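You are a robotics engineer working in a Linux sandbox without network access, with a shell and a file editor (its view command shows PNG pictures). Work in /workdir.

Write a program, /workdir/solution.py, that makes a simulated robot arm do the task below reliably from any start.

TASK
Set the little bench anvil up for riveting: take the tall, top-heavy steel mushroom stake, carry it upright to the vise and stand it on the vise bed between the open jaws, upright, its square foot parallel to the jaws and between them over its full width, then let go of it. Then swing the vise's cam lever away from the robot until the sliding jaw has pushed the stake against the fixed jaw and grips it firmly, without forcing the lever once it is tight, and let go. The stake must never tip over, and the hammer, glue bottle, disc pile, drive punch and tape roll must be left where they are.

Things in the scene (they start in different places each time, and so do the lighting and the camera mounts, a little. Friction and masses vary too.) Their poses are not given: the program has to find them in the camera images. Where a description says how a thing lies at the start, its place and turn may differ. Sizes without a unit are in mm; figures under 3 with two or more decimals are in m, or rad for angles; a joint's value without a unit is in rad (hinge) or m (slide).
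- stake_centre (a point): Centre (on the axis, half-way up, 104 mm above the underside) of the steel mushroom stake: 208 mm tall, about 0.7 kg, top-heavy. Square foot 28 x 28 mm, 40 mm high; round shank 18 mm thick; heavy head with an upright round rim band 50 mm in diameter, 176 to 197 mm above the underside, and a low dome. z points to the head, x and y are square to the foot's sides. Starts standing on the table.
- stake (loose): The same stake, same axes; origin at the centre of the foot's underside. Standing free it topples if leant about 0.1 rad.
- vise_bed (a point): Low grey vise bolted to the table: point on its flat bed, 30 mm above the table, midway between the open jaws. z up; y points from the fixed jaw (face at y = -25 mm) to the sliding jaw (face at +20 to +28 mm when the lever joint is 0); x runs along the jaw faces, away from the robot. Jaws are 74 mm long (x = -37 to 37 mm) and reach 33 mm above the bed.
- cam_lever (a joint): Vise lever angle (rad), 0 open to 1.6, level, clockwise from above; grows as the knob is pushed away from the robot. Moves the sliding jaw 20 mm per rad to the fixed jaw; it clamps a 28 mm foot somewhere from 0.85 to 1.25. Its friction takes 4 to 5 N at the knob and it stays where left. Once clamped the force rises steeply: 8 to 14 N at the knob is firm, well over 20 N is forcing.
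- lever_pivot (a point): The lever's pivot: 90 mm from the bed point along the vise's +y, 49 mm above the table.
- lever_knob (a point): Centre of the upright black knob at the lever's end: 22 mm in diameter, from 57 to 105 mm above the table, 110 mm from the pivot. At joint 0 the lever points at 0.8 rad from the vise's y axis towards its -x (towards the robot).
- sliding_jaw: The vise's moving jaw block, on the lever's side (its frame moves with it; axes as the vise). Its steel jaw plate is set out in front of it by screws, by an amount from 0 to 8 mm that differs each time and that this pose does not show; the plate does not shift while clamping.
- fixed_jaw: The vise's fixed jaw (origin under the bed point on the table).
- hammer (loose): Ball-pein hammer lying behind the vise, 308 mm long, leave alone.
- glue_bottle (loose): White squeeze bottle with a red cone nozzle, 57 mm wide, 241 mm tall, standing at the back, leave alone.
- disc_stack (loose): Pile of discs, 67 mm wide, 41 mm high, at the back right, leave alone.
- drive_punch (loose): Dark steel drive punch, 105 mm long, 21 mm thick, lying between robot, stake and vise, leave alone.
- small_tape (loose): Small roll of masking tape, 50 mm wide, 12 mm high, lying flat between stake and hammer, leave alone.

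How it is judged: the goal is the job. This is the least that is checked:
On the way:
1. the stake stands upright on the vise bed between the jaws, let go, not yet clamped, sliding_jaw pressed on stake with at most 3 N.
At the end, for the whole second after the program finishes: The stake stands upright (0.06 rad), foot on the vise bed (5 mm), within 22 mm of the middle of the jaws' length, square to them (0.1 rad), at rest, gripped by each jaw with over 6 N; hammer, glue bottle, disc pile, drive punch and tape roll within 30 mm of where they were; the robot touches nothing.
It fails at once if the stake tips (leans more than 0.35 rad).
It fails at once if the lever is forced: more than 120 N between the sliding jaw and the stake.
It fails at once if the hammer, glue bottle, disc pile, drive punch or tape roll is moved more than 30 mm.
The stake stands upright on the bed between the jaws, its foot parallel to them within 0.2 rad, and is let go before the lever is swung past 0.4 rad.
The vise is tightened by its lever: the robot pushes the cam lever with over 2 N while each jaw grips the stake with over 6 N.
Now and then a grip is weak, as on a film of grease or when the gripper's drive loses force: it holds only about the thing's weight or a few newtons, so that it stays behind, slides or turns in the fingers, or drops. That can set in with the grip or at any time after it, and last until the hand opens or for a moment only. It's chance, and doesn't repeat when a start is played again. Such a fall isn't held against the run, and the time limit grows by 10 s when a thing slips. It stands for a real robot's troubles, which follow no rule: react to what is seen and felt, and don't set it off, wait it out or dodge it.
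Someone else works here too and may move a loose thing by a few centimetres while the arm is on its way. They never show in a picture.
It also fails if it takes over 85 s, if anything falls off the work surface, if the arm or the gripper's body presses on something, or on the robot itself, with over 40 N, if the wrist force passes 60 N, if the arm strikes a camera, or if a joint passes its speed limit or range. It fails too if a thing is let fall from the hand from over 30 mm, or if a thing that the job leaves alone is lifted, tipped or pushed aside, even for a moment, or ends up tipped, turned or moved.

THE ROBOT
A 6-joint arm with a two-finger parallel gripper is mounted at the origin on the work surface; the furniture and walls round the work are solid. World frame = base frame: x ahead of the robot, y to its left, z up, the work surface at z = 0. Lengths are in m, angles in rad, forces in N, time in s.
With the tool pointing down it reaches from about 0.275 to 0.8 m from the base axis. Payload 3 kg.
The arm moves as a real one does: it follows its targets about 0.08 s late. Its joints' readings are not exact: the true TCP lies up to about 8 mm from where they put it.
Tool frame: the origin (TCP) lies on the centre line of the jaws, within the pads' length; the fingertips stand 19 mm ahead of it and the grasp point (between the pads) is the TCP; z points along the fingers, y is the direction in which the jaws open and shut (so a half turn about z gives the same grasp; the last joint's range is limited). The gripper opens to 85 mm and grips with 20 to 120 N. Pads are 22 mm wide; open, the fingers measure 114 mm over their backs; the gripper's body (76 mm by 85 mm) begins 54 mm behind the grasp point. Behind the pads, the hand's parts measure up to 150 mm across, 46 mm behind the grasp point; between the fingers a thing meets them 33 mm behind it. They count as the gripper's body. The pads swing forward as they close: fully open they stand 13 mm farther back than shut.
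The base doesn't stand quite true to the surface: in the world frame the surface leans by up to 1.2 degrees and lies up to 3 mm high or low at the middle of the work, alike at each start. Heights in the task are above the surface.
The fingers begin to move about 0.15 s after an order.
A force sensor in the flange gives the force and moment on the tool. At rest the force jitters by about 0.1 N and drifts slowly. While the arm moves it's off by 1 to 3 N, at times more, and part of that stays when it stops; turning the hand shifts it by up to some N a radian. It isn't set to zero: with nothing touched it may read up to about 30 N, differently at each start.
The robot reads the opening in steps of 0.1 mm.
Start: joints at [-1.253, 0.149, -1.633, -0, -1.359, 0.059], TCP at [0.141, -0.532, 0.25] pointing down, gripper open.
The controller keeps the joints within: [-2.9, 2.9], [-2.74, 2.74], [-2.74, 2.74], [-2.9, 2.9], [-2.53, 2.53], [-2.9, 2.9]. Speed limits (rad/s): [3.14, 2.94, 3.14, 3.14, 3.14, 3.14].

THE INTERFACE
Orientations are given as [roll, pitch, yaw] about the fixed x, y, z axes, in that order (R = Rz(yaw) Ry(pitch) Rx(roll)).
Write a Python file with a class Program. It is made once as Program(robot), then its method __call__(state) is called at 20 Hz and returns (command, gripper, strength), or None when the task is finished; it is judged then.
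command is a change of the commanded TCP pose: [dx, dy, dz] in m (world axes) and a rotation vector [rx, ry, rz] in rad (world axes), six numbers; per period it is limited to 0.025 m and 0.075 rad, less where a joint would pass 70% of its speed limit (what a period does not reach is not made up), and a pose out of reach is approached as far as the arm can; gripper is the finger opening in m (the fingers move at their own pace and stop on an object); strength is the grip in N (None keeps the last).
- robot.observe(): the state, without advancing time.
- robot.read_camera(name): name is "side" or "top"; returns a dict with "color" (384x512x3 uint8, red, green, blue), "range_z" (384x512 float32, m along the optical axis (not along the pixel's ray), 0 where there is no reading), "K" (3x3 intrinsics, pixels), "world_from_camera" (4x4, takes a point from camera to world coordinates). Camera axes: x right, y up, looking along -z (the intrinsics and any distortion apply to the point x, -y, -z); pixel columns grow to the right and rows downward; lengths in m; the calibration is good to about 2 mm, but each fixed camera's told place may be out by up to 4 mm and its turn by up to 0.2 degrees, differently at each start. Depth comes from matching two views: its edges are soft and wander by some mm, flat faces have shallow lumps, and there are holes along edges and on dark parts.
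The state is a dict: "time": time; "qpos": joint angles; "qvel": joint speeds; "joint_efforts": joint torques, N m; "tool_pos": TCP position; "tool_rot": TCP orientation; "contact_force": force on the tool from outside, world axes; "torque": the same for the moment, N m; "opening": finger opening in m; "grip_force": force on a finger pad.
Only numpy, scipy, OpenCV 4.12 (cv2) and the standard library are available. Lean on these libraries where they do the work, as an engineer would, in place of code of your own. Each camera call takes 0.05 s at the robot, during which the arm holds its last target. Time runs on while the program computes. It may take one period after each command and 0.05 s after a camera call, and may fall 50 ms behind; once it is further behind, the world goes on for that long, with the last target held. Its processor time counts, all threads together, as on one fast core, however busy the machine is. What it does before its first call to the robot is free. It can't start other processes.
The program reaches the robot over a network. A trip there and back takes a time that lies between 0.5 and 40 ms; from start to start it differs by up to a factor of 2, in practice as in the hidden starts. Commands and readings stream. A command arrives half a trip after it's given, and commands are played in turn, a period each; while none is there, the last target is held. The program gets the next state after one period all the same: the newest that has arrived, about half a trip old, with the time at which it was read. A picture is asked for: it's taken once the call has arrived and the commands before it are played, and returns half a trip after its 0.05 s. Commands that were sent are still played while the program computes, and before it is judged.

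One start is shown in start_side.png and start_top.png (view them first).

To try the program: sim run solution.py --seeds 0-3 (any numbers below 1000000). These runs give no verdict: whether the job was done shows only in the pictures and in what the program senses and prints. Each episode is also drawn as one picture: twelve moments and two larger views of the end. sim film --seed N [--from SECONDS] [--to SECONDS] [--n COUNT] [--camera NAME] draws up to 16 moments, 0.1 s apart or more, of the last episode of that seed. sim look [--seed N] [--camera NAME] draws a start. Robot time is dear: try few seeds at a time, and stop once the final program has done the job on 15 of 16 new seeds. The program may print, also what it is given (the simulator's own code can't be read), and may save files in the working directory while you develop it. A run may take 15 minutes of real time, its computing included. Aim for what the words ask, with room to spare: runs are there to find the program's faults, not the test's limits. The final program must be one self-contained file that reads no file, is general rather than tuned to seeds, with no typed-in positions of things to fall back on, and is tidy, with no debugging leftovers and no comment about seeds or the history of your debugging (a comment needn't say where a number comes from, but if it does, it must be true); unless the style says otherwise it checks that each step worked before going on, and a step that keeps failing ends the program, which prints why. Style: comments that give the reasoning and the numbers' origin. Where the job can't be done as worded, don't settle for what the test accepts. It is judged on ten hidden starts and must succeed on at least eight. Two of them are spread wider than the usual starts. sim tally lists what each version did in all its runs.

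```bash
cd /workdir; ls -la; sim --help; nproc; python3 -V
```

View /workdir/start_side.png

View /workdir/start_top.png

```text
total 512
drwxr-xr-x  3 agent agent   4096 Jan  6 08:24 .
drwxr-xr-x 23 root  root    4096 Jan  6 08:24 ..
drwxr-xr-x  2 agent agent   4096 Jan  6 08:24 pics
-rw-r--r--  1 agent agent 271805 Jan  1  1970 start_side.png
-rw-r--r--  1 agent agent 236203 Jan  1  1970 start_top.png
usage: sim [-h] {run,look,film,tally} ...

positional arguments:
  {run,look,film,tally}

options:
  -h, --help            show this help message and exit
4
Python 3.13.15
```

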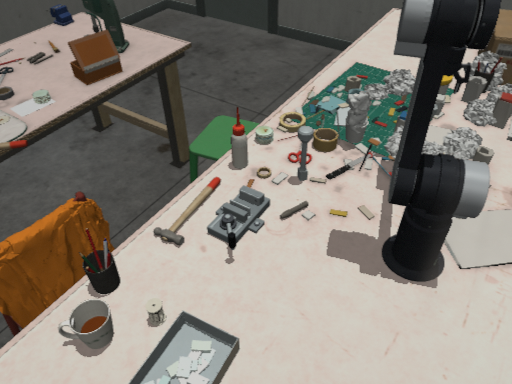

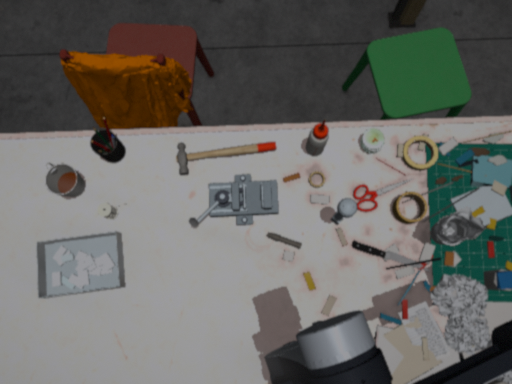

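```bash
cd /workdir; sim run --help; sim look --help; sim film --help; ls pics; python3 -c "import matplotlib" ; python3 -c "import PIL; print('pil')"
cat > grab.py <<'E'
import numpy as np, pickle, time, os
class Program:
    def __init__(s, robot):
        s.r=robot
    def __call__(s, st):
        d={'st':st}
        for n in ('top','side'):
            d[n]=[s.r.read_camera(n) for i in range(4)]
        i=0
        os.makedirs('data',exist_ok=True)
        fn='data/g_%d.pkl'%int(time.time()*1000)
        pickle.dump(d,open(fn,'wb'))
        print(fn, st, d['top'][0]['K'], d['top'][0]['world_from_camera'], d['side'][0]['K'],d['side'][0]['world_from_camera'], d['top'][0].keys())
        return None
E
sim run grab.py --seeds 0-1
```

```text
usage: sim run [-h] [--seeds SEEDS] [--film] program

positional arguments:
  program

options:
  -h, --help     show this help message and exit
  --seeds SEEDS
  --film
usage: sim look [-h] [--seed SEED] [--camera CAMERA]

options:
  -h, --help       show this help message and exit
  --seed SEED
  --camera CAMERA
usage: sim film [-h] [--seed SEED] [--from START] [--to STOP] [--n N]
                [--camera CAMERA]

options:
  -h, --help       show this help message and exit
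  --seed SEED
  --from START
  --to STOP
  --n N
  --camera CAMERA
pil
seed 0: ran (1.71 s)
  peaks (forces smoothed over 0.04 s; joint_speed as a share of its limit): {'wrist_N': 0.02, 'joint_speed': 0.0}
  printed:
    data/g_1799223887679.pkl {'time': 0.0, 'qpos': array([-1.25311008e+00,  1.49618198e-01, -1.63352310e+00,  8.22967407e-05,
           -1.35948962e+00,  5.88796719e-02]), 'qvel': array([ 0.00062961, -0.00037042, -0.0015271 , -0.00053269, -0.00105311,
           -0.00019731]), 'joint_efforts': array([ 7.98515017e-02, -3.56579718e+01,  1.99669921e+01, -7.15531158e-01,
           -6.97720463e-02,  1.09137851e-02]), 'tool_pos': array([ 0.14072042, -0.53146931,  0.24975356]), 'tool_rot': array([-3.14157344e+00,  1.04119607e-03, -1.31200704e+00]), 'contact_force': array([  4.29882692,   7.95334619, -13.30214314]), 'torque': array([ 0.26788498, -0.02027909,  0.07519126]), 'grip_force': 0.0, 'opening': 0.08536200000000001} [[462.93479231   0.         263.42648083]
     [  0.         462.93479231 196.06366945]
     [  0.           0.           1.        ]] [[ 0.00391925  0.97958122 -0.20101064  0.24161511]
     [-0.99979887  0.00779222  0.0184799   0.12939395]
     [ 0.01966888  0.20089778  0.97941473  1.37434426]
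     [ 0.          0.          0.          1.        ]] [[430.73399493   0.         251.06297612]
     [  0.         430.73399493 186.68148324]
     [  0.           0.           1.        ]] [[-0.8338068   0.35034382 -0.42664437 -0.0803837 ]
     [-0.55198811 -0.54123259  0.63433146  0.91901072]
     [-0.00867973  0.76441251  0.64466904  0.94531526]
     [ 0.          0.          0.          1.        ]] dict_keys(['color', 'range_z', 'K', 'world_from_camera'])
seed 1: ran (1.71 s)
  peaks (forces smoothed over 0.04 s; joint_speed as a share of its limit): {'wrist_N': 0.02, 'joint_speed': 0.0}
  printed:
    data/g_1799223887706.pkl {'time': 0.0, 'qpos': array([-1.25310059e+00,  1.49626892e-01, -1.63353633e+00,  7.28543197e-05,
           -1.35948694e+00,  5.89047632e-02]), 'qvel': array([-3.05138027e-04,  2.88519048e-04, -1.32772919e-03, -2.63747049e-05,
            1.54801660e-03,  9.82130252e-04]), 'joint_efforts': array([ 8.57621776e-02, -3.56937136e+01,  1.99804824e+01, -7.11483355e-01,
           -3.96525574e-02,  2.53933245e-02]), 'tool_pos': array([ 0.14072135, -0.53146432,  0.24974273]), 'tool_rot': array([-3.14158382e+00,  1.05986275e-03, -1.31202067e+00]), 'contact_force': array([ 1.09901621, -7.80246917, -3.43608174]), 'torque': array([ 0.02298701, -0.00208433,  0.02313931]), 'grip_force': 0.0, 'opening': 0.08536200000000001} [[462.93479231   0.         263.42648083]
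     [  0.         462.93479231 196.06366945]
     [  0.           0.           1.        ]] [[-0.01920951  0.98406725 -0.17675588  0.24388404]
     [-0.99957972 -0.01506345  0.02476859  0.11790077]
     [ 0.0217114   0.17715738  0.98394303  1.37165974]
     [ 0.          0.          0.          1.        ]] [[430.73399493   0.         251.06297612]
     [  0.         430.73399493 186.68148324]
     [  0.           0.           1.        ]] [[-0.84380588  0.35186494 -0.40519464 -0.0630148 ]
     [-0.53664101 -0.55724707  0.63363407  0.92460237]
     [-0.00283991  0.75210821  0.65903351  0.96830507]
     [ 0.          0.          0.          1.        ]] dict_keys(['color', 'range_z', 'K', 'world_from_camera'])
2 run
Traceback (most recent call last):
  File "<string>", line 1, in <module>
    import matplotlib
ModuleNotFoundError: No module named 'matplotlib'
```

```bash
cd /workdir; sim run grab.py --seeds 2-11 | grep -E "^seed"; ls data pics; cat > view.py <<'E'
import numpy as np,cv2,pickle,glob,sys
fs=sorted(glob.glob('data/g_*.pkl'))
def cloud(c):
    K=c['K'];z=c['range_z'];v,u=np.mgrid[:384,:512]
    p=np.stack([(u-K[0,2])/K[0,0]*z,-(v-K[1,2])/K[1,1]*z,-z],-1)
    T=c['world_from_camera'];return p@T[:3,:3].T+T[:3,3]
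if __name__=='__main__':
    d=pickle.load(open(fs[int(sys.argv[1])],'rb'))
    rows=[]
    for n,(x0,y0) in (('top',(160,110)),('side',(160,100))):
        c=d[n][0];P=cloud(c)
        h=cv2.applyColorMap(np.clip((P[...,2]+.02)/.14*255,0,255).astype('u1'),cv2.COLORMAP_TURBO);h[c['range_z']==0]=0
        rows.append(np.hstack([cv2.resize(i[y0:y0+170,x0:x0+220],None,fx=4,fy=4,interpolation=cv2.INTER_NEAREST) for i in (c['color'][...,::-1],h)]))
    cv2.imwrite('v.png',np.vstack(rows))
    for n in('top','side'):
        a=np.array([c['range_z'] for c in d[n]]);ok=(a>0).all(0);print(n,np.median(a.std(0)[ok]),(a[0]>0).mean(),ok.mean(), np.array([c['color'] for c in d[n]]).std(0).mean())
E
python3 view.py 0
```

View /workdir/v.png

```text
seed 2: ran (1.71 s)
seed 3: ran (1.71 s)
seed 4: ran (1.71 s)
seed 5: ran (1.71 s)
seed 6: ran (1.71 s)
seed 7: ran (1.71 s)
seed 8: ran (1.71 s)
seed 9: ran (1.71 s)
seed 10: ran (1.71 s)
seed 11: ran (1.71 s)
data:
g_1799223887679.pkl
g_1799223887706.pkl
g_1799223909985.pkl
g_1799223911519.pkl
g_1799223911585.pkl
g_1799223913375.pkl
g_1799223919646.pkl
g_1799223922176.pkl
g_1799223928288.pkl
g_1799223928685.pkl
g_1799223930552.pkl
g_1799223933988.pkl

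pics:
top 0.0030867439 0.9443918863932291 0.9050445556640625 0.5347915869243758
side 0.0028860099 0.8561859130859375 0.7892557779947916 0.47686354771247075
```

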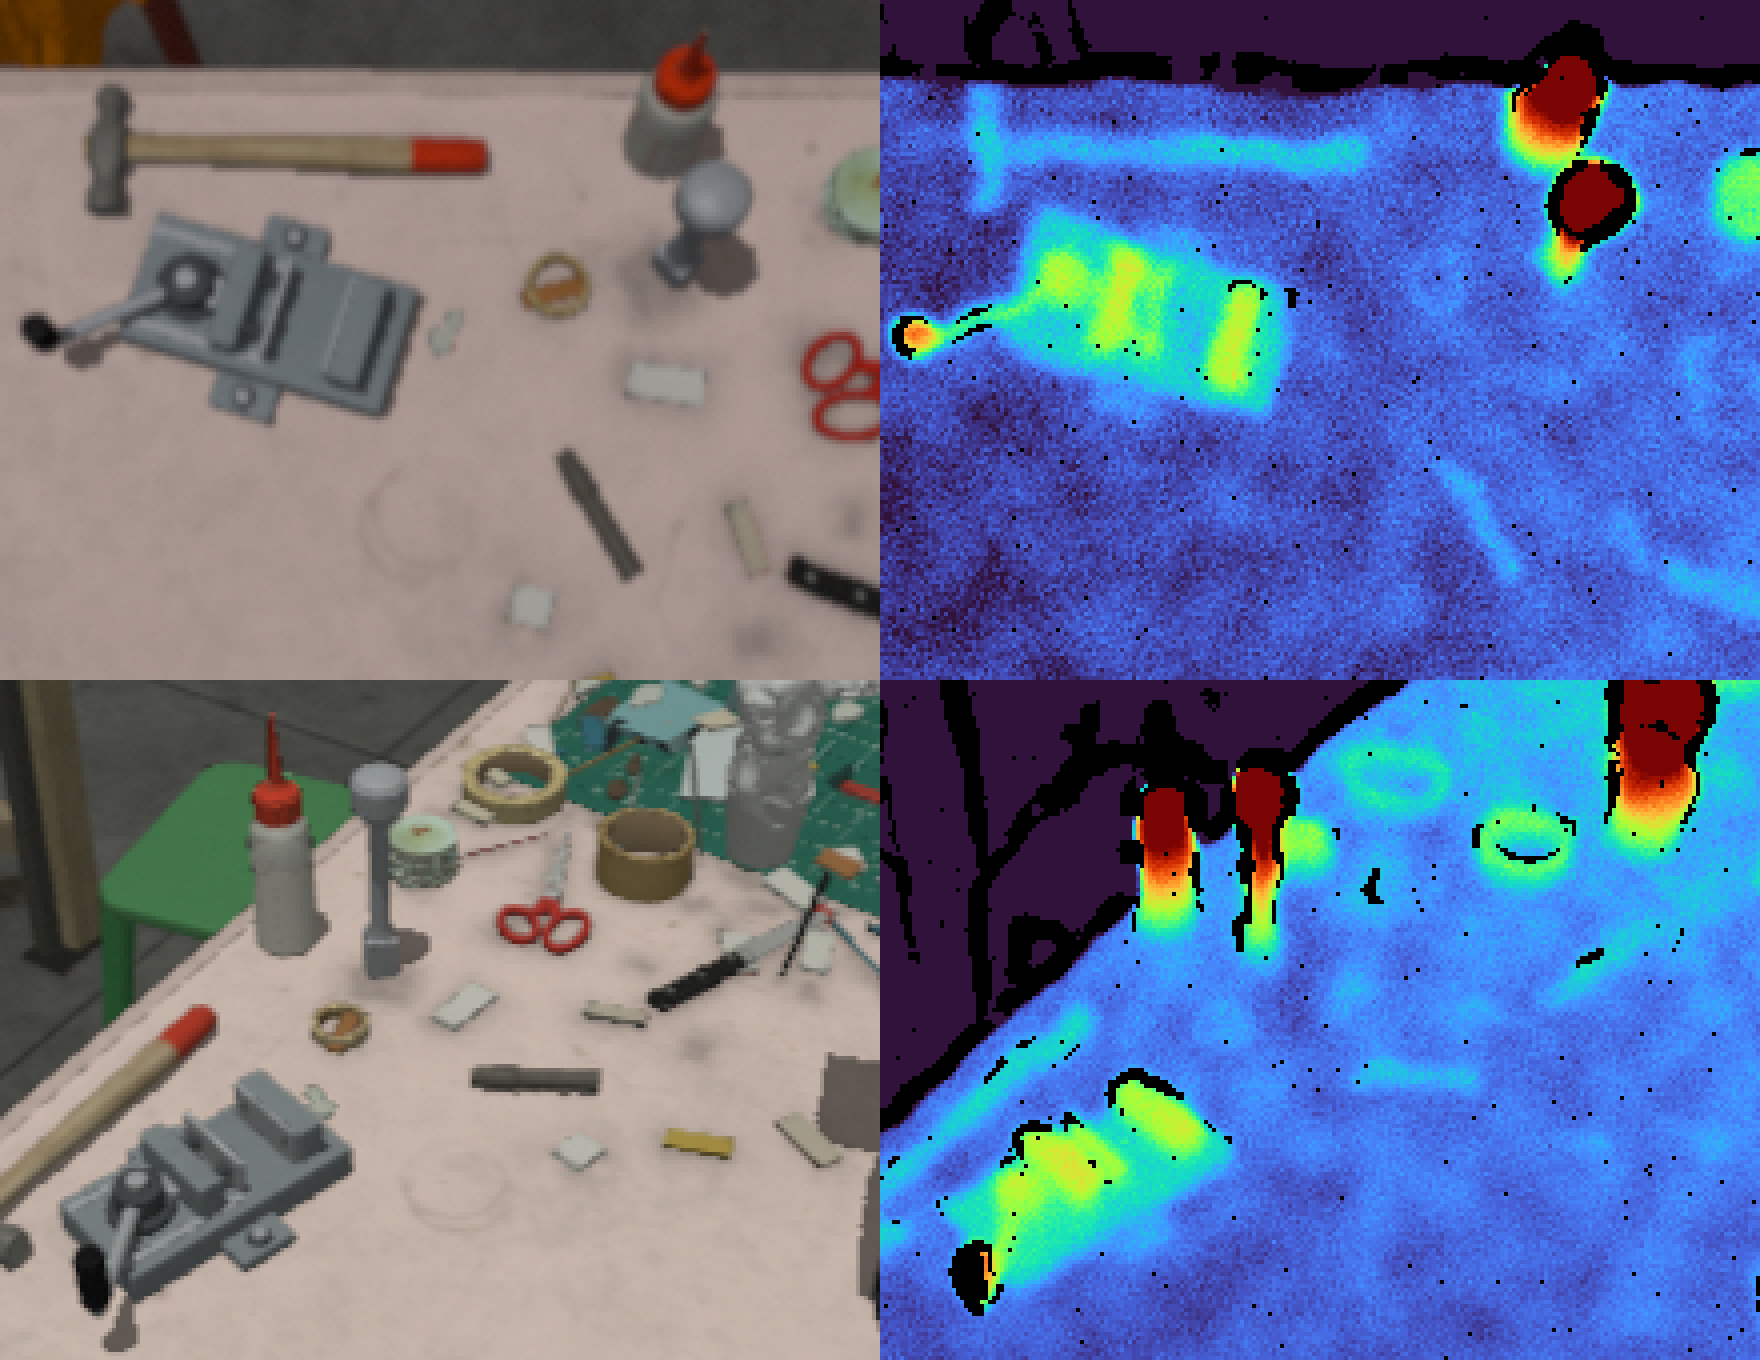

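```bash
cd /workdir; cat > v2.py <<'E'
from view import *
for n,(x0,y0) in (('top',(150,100)),('side',(160,90))):
    ims=[]
    for f in fs:
        d=pickle.load(open(f,'rb'))
        c=np.mean([c['color'] for c in d[n]],0).astype('u1')
        ims.append(cv2.resize(c[y0:y0+190,x0:x0+260,::-1],None,fx=2,fy=2,interpolation=cv2.INTER_CUBIC))
    cv2.imwrite(n+'.png',np.vstack([np.hstack(ims[i:i+3]) for i in range(0,12,3)]))
E
python3 v2.py
```

View /workdir/top.png

View /workdir/side.png

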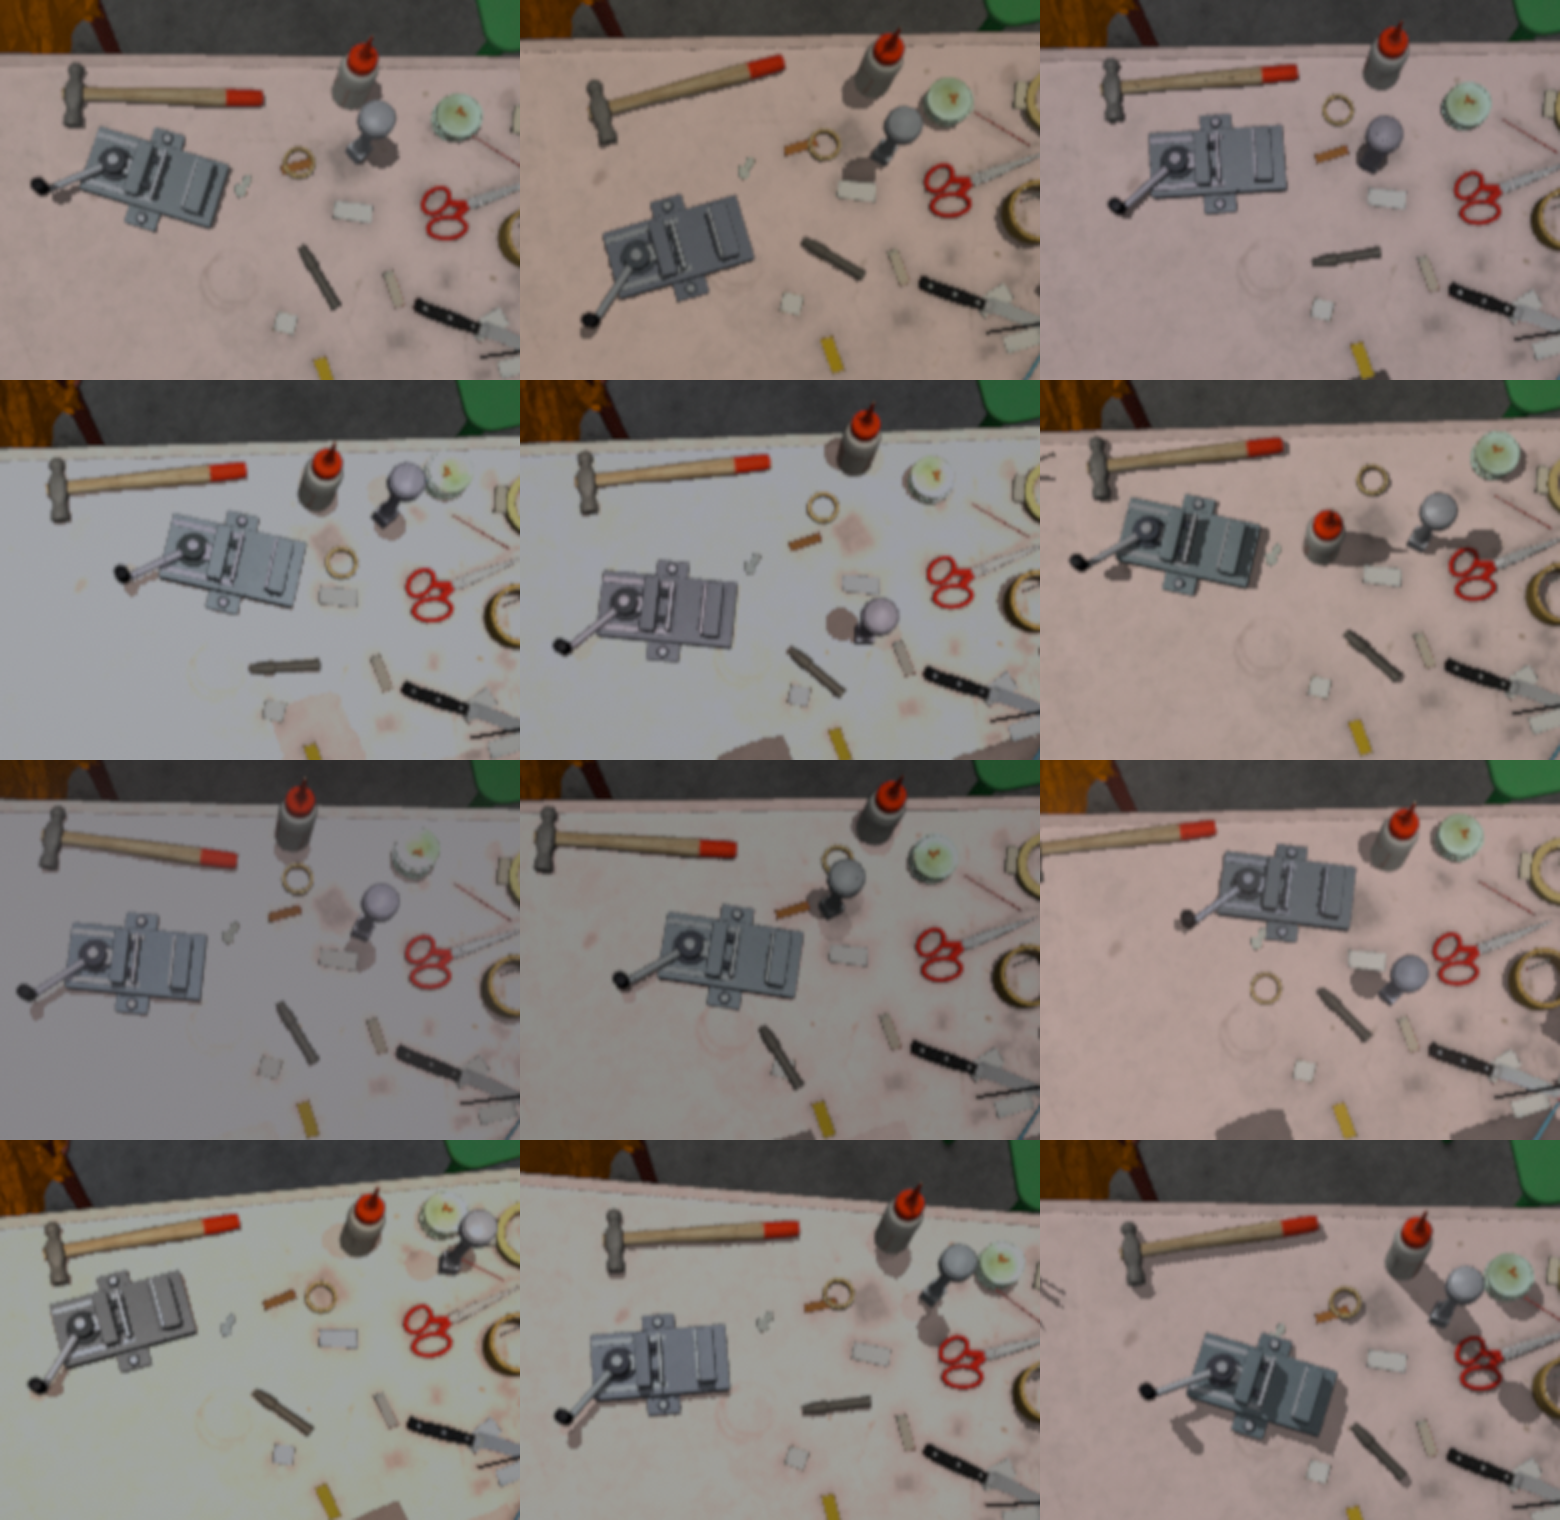

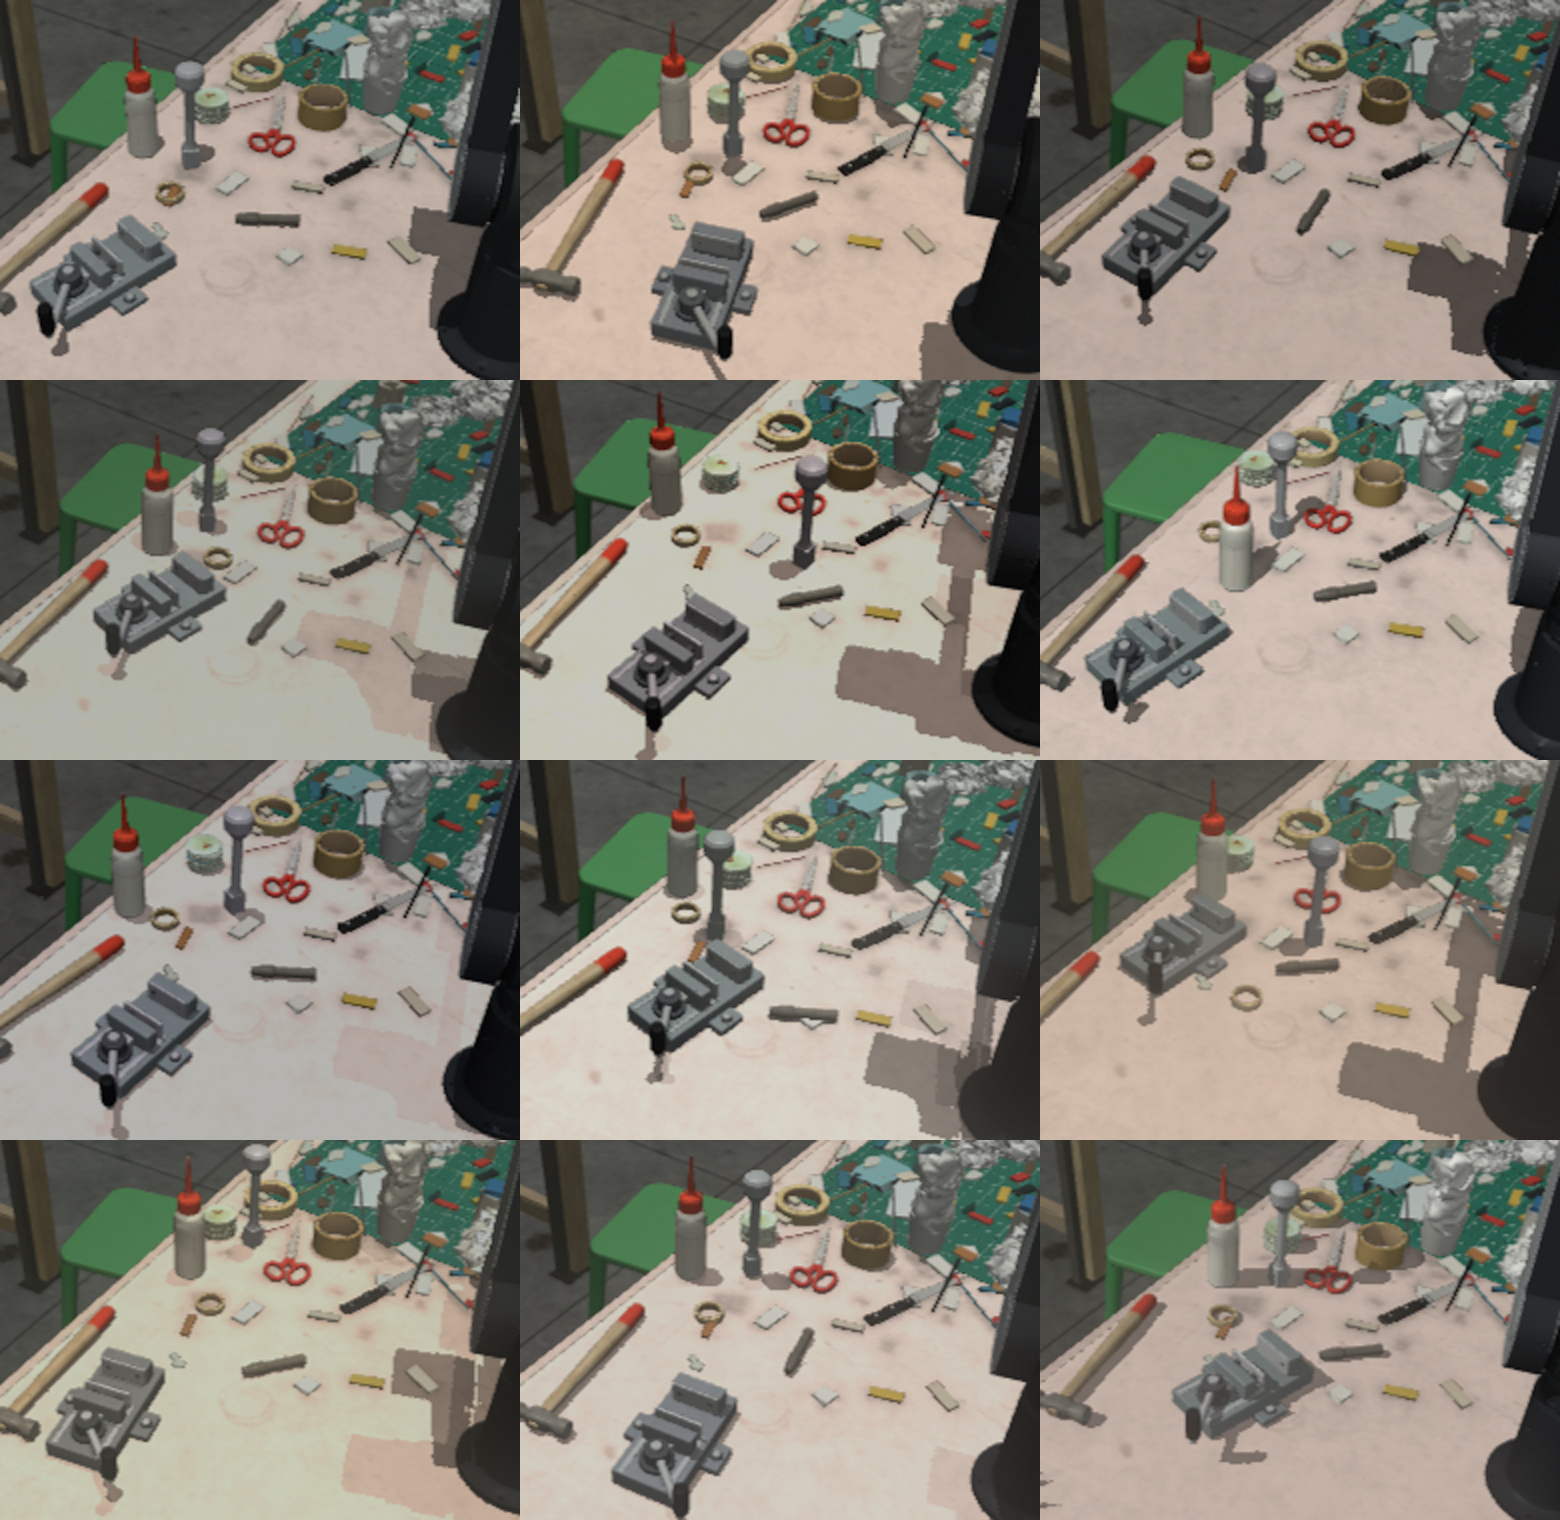

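```bash
cd /workdir; cat > kin.py <<'E'
import numpy as np, pickle
from scipy.spatial.transform import Rotation as Ro
class Program:
    def __init__(s, robot):
        s.r=robot; s.log=[]; s.pics=[]; s.g=s.run(); s.op=.085
    def __call__(s, st):
        s.st=st; s.log.append(st)
        try: return next(s.g)
        except StopIteration:
            pickle.dump((s.log,s.pics),open('data/kin.pkl','wb')); return None
    def go(s,p,R,T):
        n=int(T*20); dp=np.array(p)-s.p; dr=(R*s.R.inv()).as_rotvec()
        u=np.linspace(0,1,n+1); u=np.diff(u**3*(10-15*u+6*u*u))
        for k in u: yield np.r_[dp*k,dr*k],s.op,40
        s.p=np.array(p);s.R=R
        for i in range(8): yield np.zeros(6),s.op,40
        s.pics.append((s.st,s.r.read_camera('top'),s.r.read_camera('side')))
    def run(s):
        s.p=s.st['tool_pos'].copy(); s.R=Ro.from_euler('xyz',s.st['tool_rot'])
        E=lambda r,p,y: Ro.from_euler('xyz',[np.pi+r,p,y])
        yield from s.go([.2,-.5,.38],E(0,0,-1.2),1.5)
        yield from s.go([.45,-.15,.38],E(0,0,0),2.5)
        yield from s.go([.45,.1,.33],E(0.4,0,0),1.5)
        yield from s.go([.45,.3,.25],E(0,0,-1),1.8)
        s.op=0.02
        yield from s.go([.45,.3,.25],E(0,-.6,0),1.8)
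        yield from s.go([.45,.35,.3],Ro.from_euler('z',1.2)*E(0,-1.0,0),2.5)
        yield from s.go([.42,.35,.25],Ro.from_euler('z',1.57)*E(0,-1.57,0),2.5)
E
sim run kin.py --seeds 1 --film; ls pics
```

```text
seed 1: ran (18.92 s)
  peaks (forces smoothed over 0.04 s; joint_speed as a share of its limit): {'wrist_N': 0.74, 'joint_speed': 0.69}
seed 1 drawn, picture: /workdir/pics/film_13_1.png
1 run
film_13_1.png
```

View /workdir/pics/film_13_1.png

```bash
cd /workdir; cat > k2.py <<'E'
import pickle,numpy as np,cv2
from scipy.spatial.transform import Rotation as Ro
from scipy.optimize import least_squares
np.set_printoptions(precision=4,suppress=True,linewidth=150)
log,pics=pickle.load(open('data/kin.pkl','rb'))
for st,t,s in pics: print(st['time'],st['qpos'],st['tool_pos'],st['contact_force'],st['torque'],st['opening'])
Q=np.array([l['qpos'] for l in log]);P=np.array([l['tool_pos'] for l in log]);R=Ro.from_euler('xyz',[l['tool_rot'] for l in log])
import itertools
for sg in itertools.product((1,-1),repeat=5):
  for off in (0,np.pi/2,np.pi,-np.pi/2):
    ax='zyyzyz';s=(1,)+sg
    r=Ro.identity(len(Q));Rs=[]
    for i in range(6):
        r=r*Ro.from_euler(ax[i],(s[i]*Q[:,i])[:,None]);Rs.append(r)
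    e=(r*Ro.from_euler('z',off)*R.inv()).magnitude().max()
    if e<.05:
        print(s,off,e)
        M=[x.as_matrix() for x in Rs]
        A=np.concatenate([np.tile([[0],[0],[1.]],(len(Q),1,1)),M[0][:,:,:2],M[1][:,:,[0,2]],M[2][:,:,[0,2]],M[3][:,:,:2],M[4][:,:,[0,2]]],2).reshape(-1,11)
        x=np.linalg.lstsq(A,P.ravel(),rcond=None)[0];print(x,np.abs(A@x-P.ravel()).max())
cv2.imwrite('v.png',np.vstack([np.hstack([p[k]['color'][...,::-1] for p in pp]) for pp in (pics[1:4],pics[4:7]) for k in (1,2)]))
E
python3 k2.py
```

View /workdir/v.png

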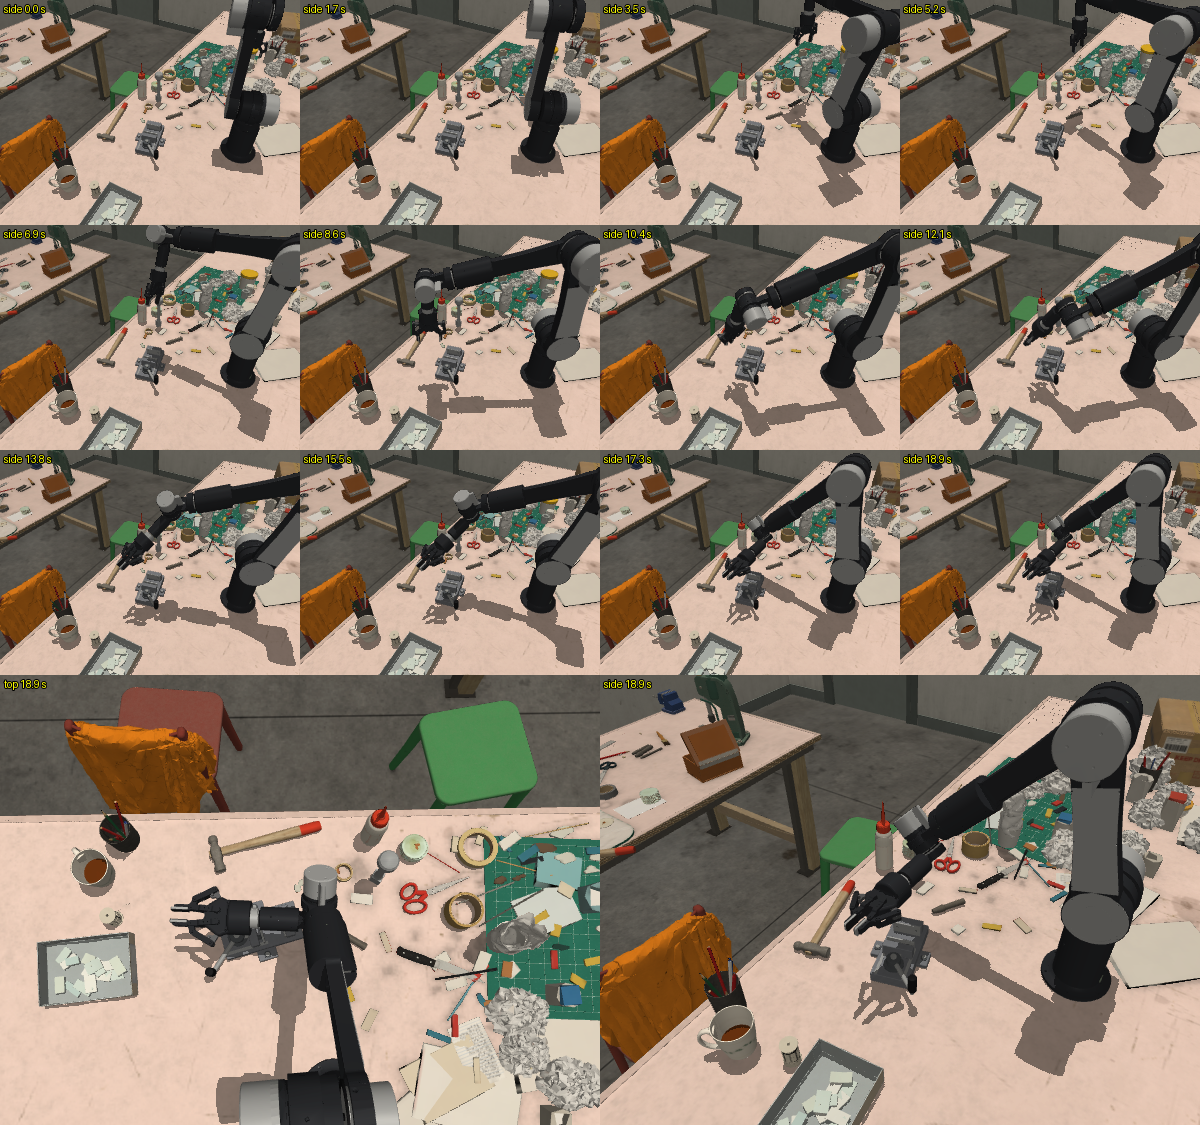

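```text
1.9 [-1.13    0.0894 -1.4384  0.0001 -1.613   0.0698] [ 0.2002 -0.5001  0.3804] [ 1.7307 -7.4923 -3.6806] [0.017  0.0008 0.0171] 0.084993
4.9 [-0.2539 -0.0819 -1.61    0.0001 -1.6131 -0.2541] [ 0.4498 -0.1502  0.3805] [ 1.767  -3.753  -3.1629] [ 0.0031  0.0353 -0.047 ] 0.084993
6.9083 [ 0.026  -0.1413 -1.7714  0.4006 -1.5052  0.0003] [0.45   0.0999 0.3306] [ 2.8863 -4.8409 -2.9896] [-0.2719  0.0296 -0.07  ] 0.084993
9.2083 [ 0.6479  0.124  -1.6602 -0.0004 -1.3567  1.6484] [0.4499 0.2998 0.2506] [ 1.6327 -7.1316 -3.026 ] [ 0.0184  0.0116 -0.0091] 0.084993
11.5083 [ 0.8762 -0.1879 -2.1275 -0.5975 -0.8825  1.188 ] [0.4502 0.3001 0.2508] [ 0.6344 -3.5487 -2.4418] [ 0.0437  0.4118 -0.0586] 0.020049
14.5167 [ 0.3682 -0.2922 -2.1414  0.9835 -0.7527 -1.3057] [0.4496 0.3456 0.2957] [-2.6662 -4.4712 -2.1343] [-0.4612  0.2272 -0.0194] 0.020049
17.5167 [ 0.0631  0.2308 -2.1331  1.6361 -1.4631 -2.3078] [0.4196 0.3457 0.2459] [-1.9373 -7.2242 -2.2805] [-0.5439  0.0196 -0.0401] 0.020049
(1, 1, -1, 1, -1, 1) 3.141592653589793 2.458407259375751e-10
[ 0.283   0.      0.0181 -0.      0.3768  0.      0.5043 -0.     -0.0504  0.      0.2996] 8.604228440844963e-16
```

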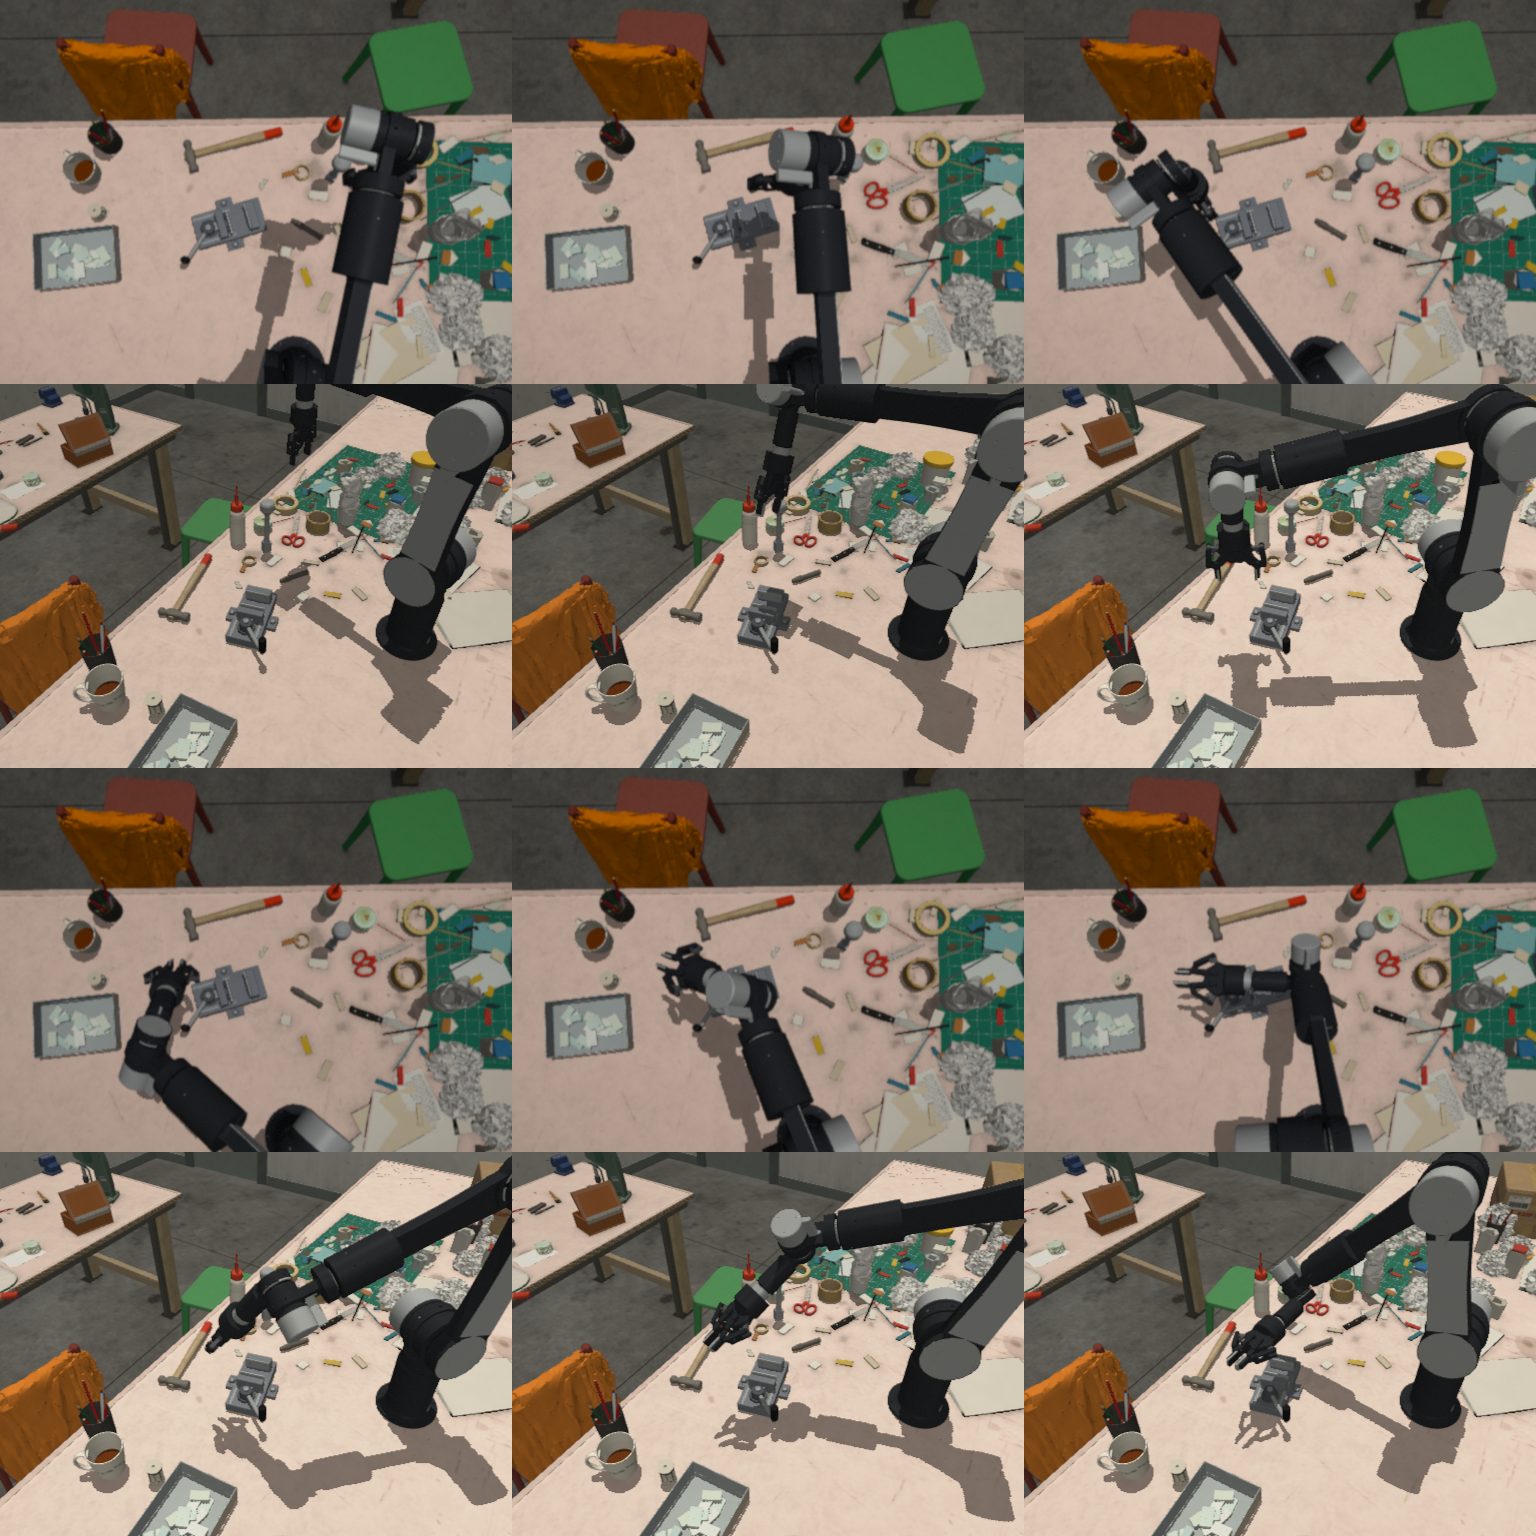

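```bash
cd /workdir; cat > v3.py <<'E'
from view import *
from scipy import ndimage as ndi
np.set_printoptions(precision=4,suppress=True,linewidth=150)
def proj(c,p):
    T=c['world_from_camera'];q=(p-T[:3,3])@T[:3,:3];K=c['K']
    return np.stack([K[0,2]+K[0,0]*q[...,0]/-q[...,2],K[1,2]-K[1,1]*q[...,1]/-q[...,2]],-1)
def avg(cs):
    z=np.array([c['range_z'] for c in cs]);n=(z>0).sum(0)
    return dict(cs[0],range_z=z.sum(0)/np.maximum(n,1),color=np.mean([c['color'] for c in cs],0))
def plane(P):
    m=(P[...,0]>.2)&(P[...,0]<.68)&(P[...,1]>-.3)&(P[...,1]<.45)&(abs(P[...,2])<.03)
    p=P[m];A=np.c_[p[:,0]-.45,p[:,1],np.ones(len(p))];k=np.ones(len(p),bool)
    for i in range(6):
        w=np.linalg.lstsq(A[k],p[k,2],rcond=None)[0];r=p[:,2]-A@w;k=abs(r)<.007
    return w,r[k].std()
if __name__=='__main__':
  rows=[[],[]]
  for f in fs:
    d=pickle.load(open(f,'rb'));t=avg(d['top']);s=avg(d['side']);P=cloud(t)
    print(plane(P),plane(cloud(s)))
    c=t['color'];m=(P[...,2]>.185)&(P[...,2]<.225)&(P[...,0]>.3)&(abs(P[...,1])<.38)&(c[...,0]<c[...,2]*1.3)&(t['range_z']>0)
    l,n=ndi.label(m);k=np.argmax(np.bincount(l.ravel())[1:])+1;p=P[l==k].mean(0);print('   ',p,(l==k).sum())
    for r,c,z,h in((rows[0],s,.1,40),(rows[1],t,.1,24)):
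        u,v=proj(c,np.r_[p[:2],z]).astype(int);w=12 if c is s else 24
        r.append(cv2.resize(np.clip(c['color'][v-h:v+h,u-w:u+w,::-1]*1.4,0,255).astype('u1'),None,fx=6,fy=6,interpolation=cv2.INTER_NEAREST))
  cv2.imwrite('v.png',np.vstack([np.hstack(rows[0]),np.hstack(rows[1][:6]),np.hstack(rows[1][6:])]))
E
python3 v3.py
```

View /workdir/v.png

```text
(array([ 0.0088, -0.0177, -0.0047]), np.float64(0.0026671191032835817)) (array([ 0.0094, -0.019 ,  0.0008]), np.float64(0.0025739687336575248))
    [ 0.583  -0.0863  0.2007] 173
(array([ 0.0056, -0.0157, -0.0039]), np.float64(0.002698255970008424)) (array([ 0.0071, -0.0198,  0.0009]), np.float64(0.0025645124243024934))
    [ 0.5401 -0.1181  0.2009] 209
(array([ 0.0083, -0.0204, -0.0003]), np.float64(0.002742722117026813)) (array([ 0.0125, -0.0216,  0.0034]), np.float64(0.0026227860234741664))
    [ 0.5435 -0.0624  0.2006] 140
(array([ 0.0077, -0.0178,  0.0011]), np.float64(0.0025529157264251993)) (array([ 0.0059, -0.0174, -0.0023]), np.float64(0.00256999679083729))
    [ 0.6025 -0.1559  0.2021] 201
(array([ 0.0042, -0.0193, -0.0069]), np.float64(0.0028373560551209916)) (array([ 0.0087, -0.0174, -0.0047]), np.float64(0.002525912165496769))
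    [ 0.4082 -0.0792  0.197 ] 126
(array([ 0.0099, -0.0171,  0.009 ]), np.float64(0.0027756536439208996)) (array([ 0.0138, -0.0151, -0.0083]), np.float64(0.0026093906069461045))
    [ 0.541  -0.1348  0.2089] 215
(array([ 0.0119, -0.0188,  0.0027]), np.float64(0.002690541154690991)) (array([ 0.0099, -0.0186,  0.0038]), np.float64(0.0025993568832046814))
    [ 0.5344 -0.118   0.2051] 227
(array([ 0.0126, -0.0169,  0.0013]), np.float64(0.002659238961933283)) (array([ 0.0074, -0.0201,  0.0034]), np.float64(0.002550328353924393))
    [ 0.5622 -0.0552  0.203 ] 176
(array([ 0.0085, -0.015 ,  0.0026]), np.float64(0.0027249909304553916)) (array([ 0.0088, -0.0173, -0.0055]), np.float64(0.002636853738925228))
    [ 0.4336 -0.1108  0.2043] 185
(array([ 0.0066, -0.0175, -0.0032]), np.float64(0.0026693395982482072)) (array([ 0.006 , -0.0206,  0.0024]), np.float64(0.002607205155613847))
    [ 0.5837 -0.2647  0.2028] 183
(array([ 0.0061, -0.0175,  0.003 ]), np.float64(0.0028302251008999134)) (array([ 0.0043, -0.0159, -0.0085]), np.float64(0.0027626920645556583))
    [ 0.5926 -0.1665  0.2048] 167
(array([ 0.0087, -0.0185, -0.006 ]), np.float64(0.002675926917553802)) (array([ 0.0098, -0.017 ,  0.0037]), np.float64(0.0024748248368103437))
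    [ 0.5497 -0.1622  0.1981] 177
```

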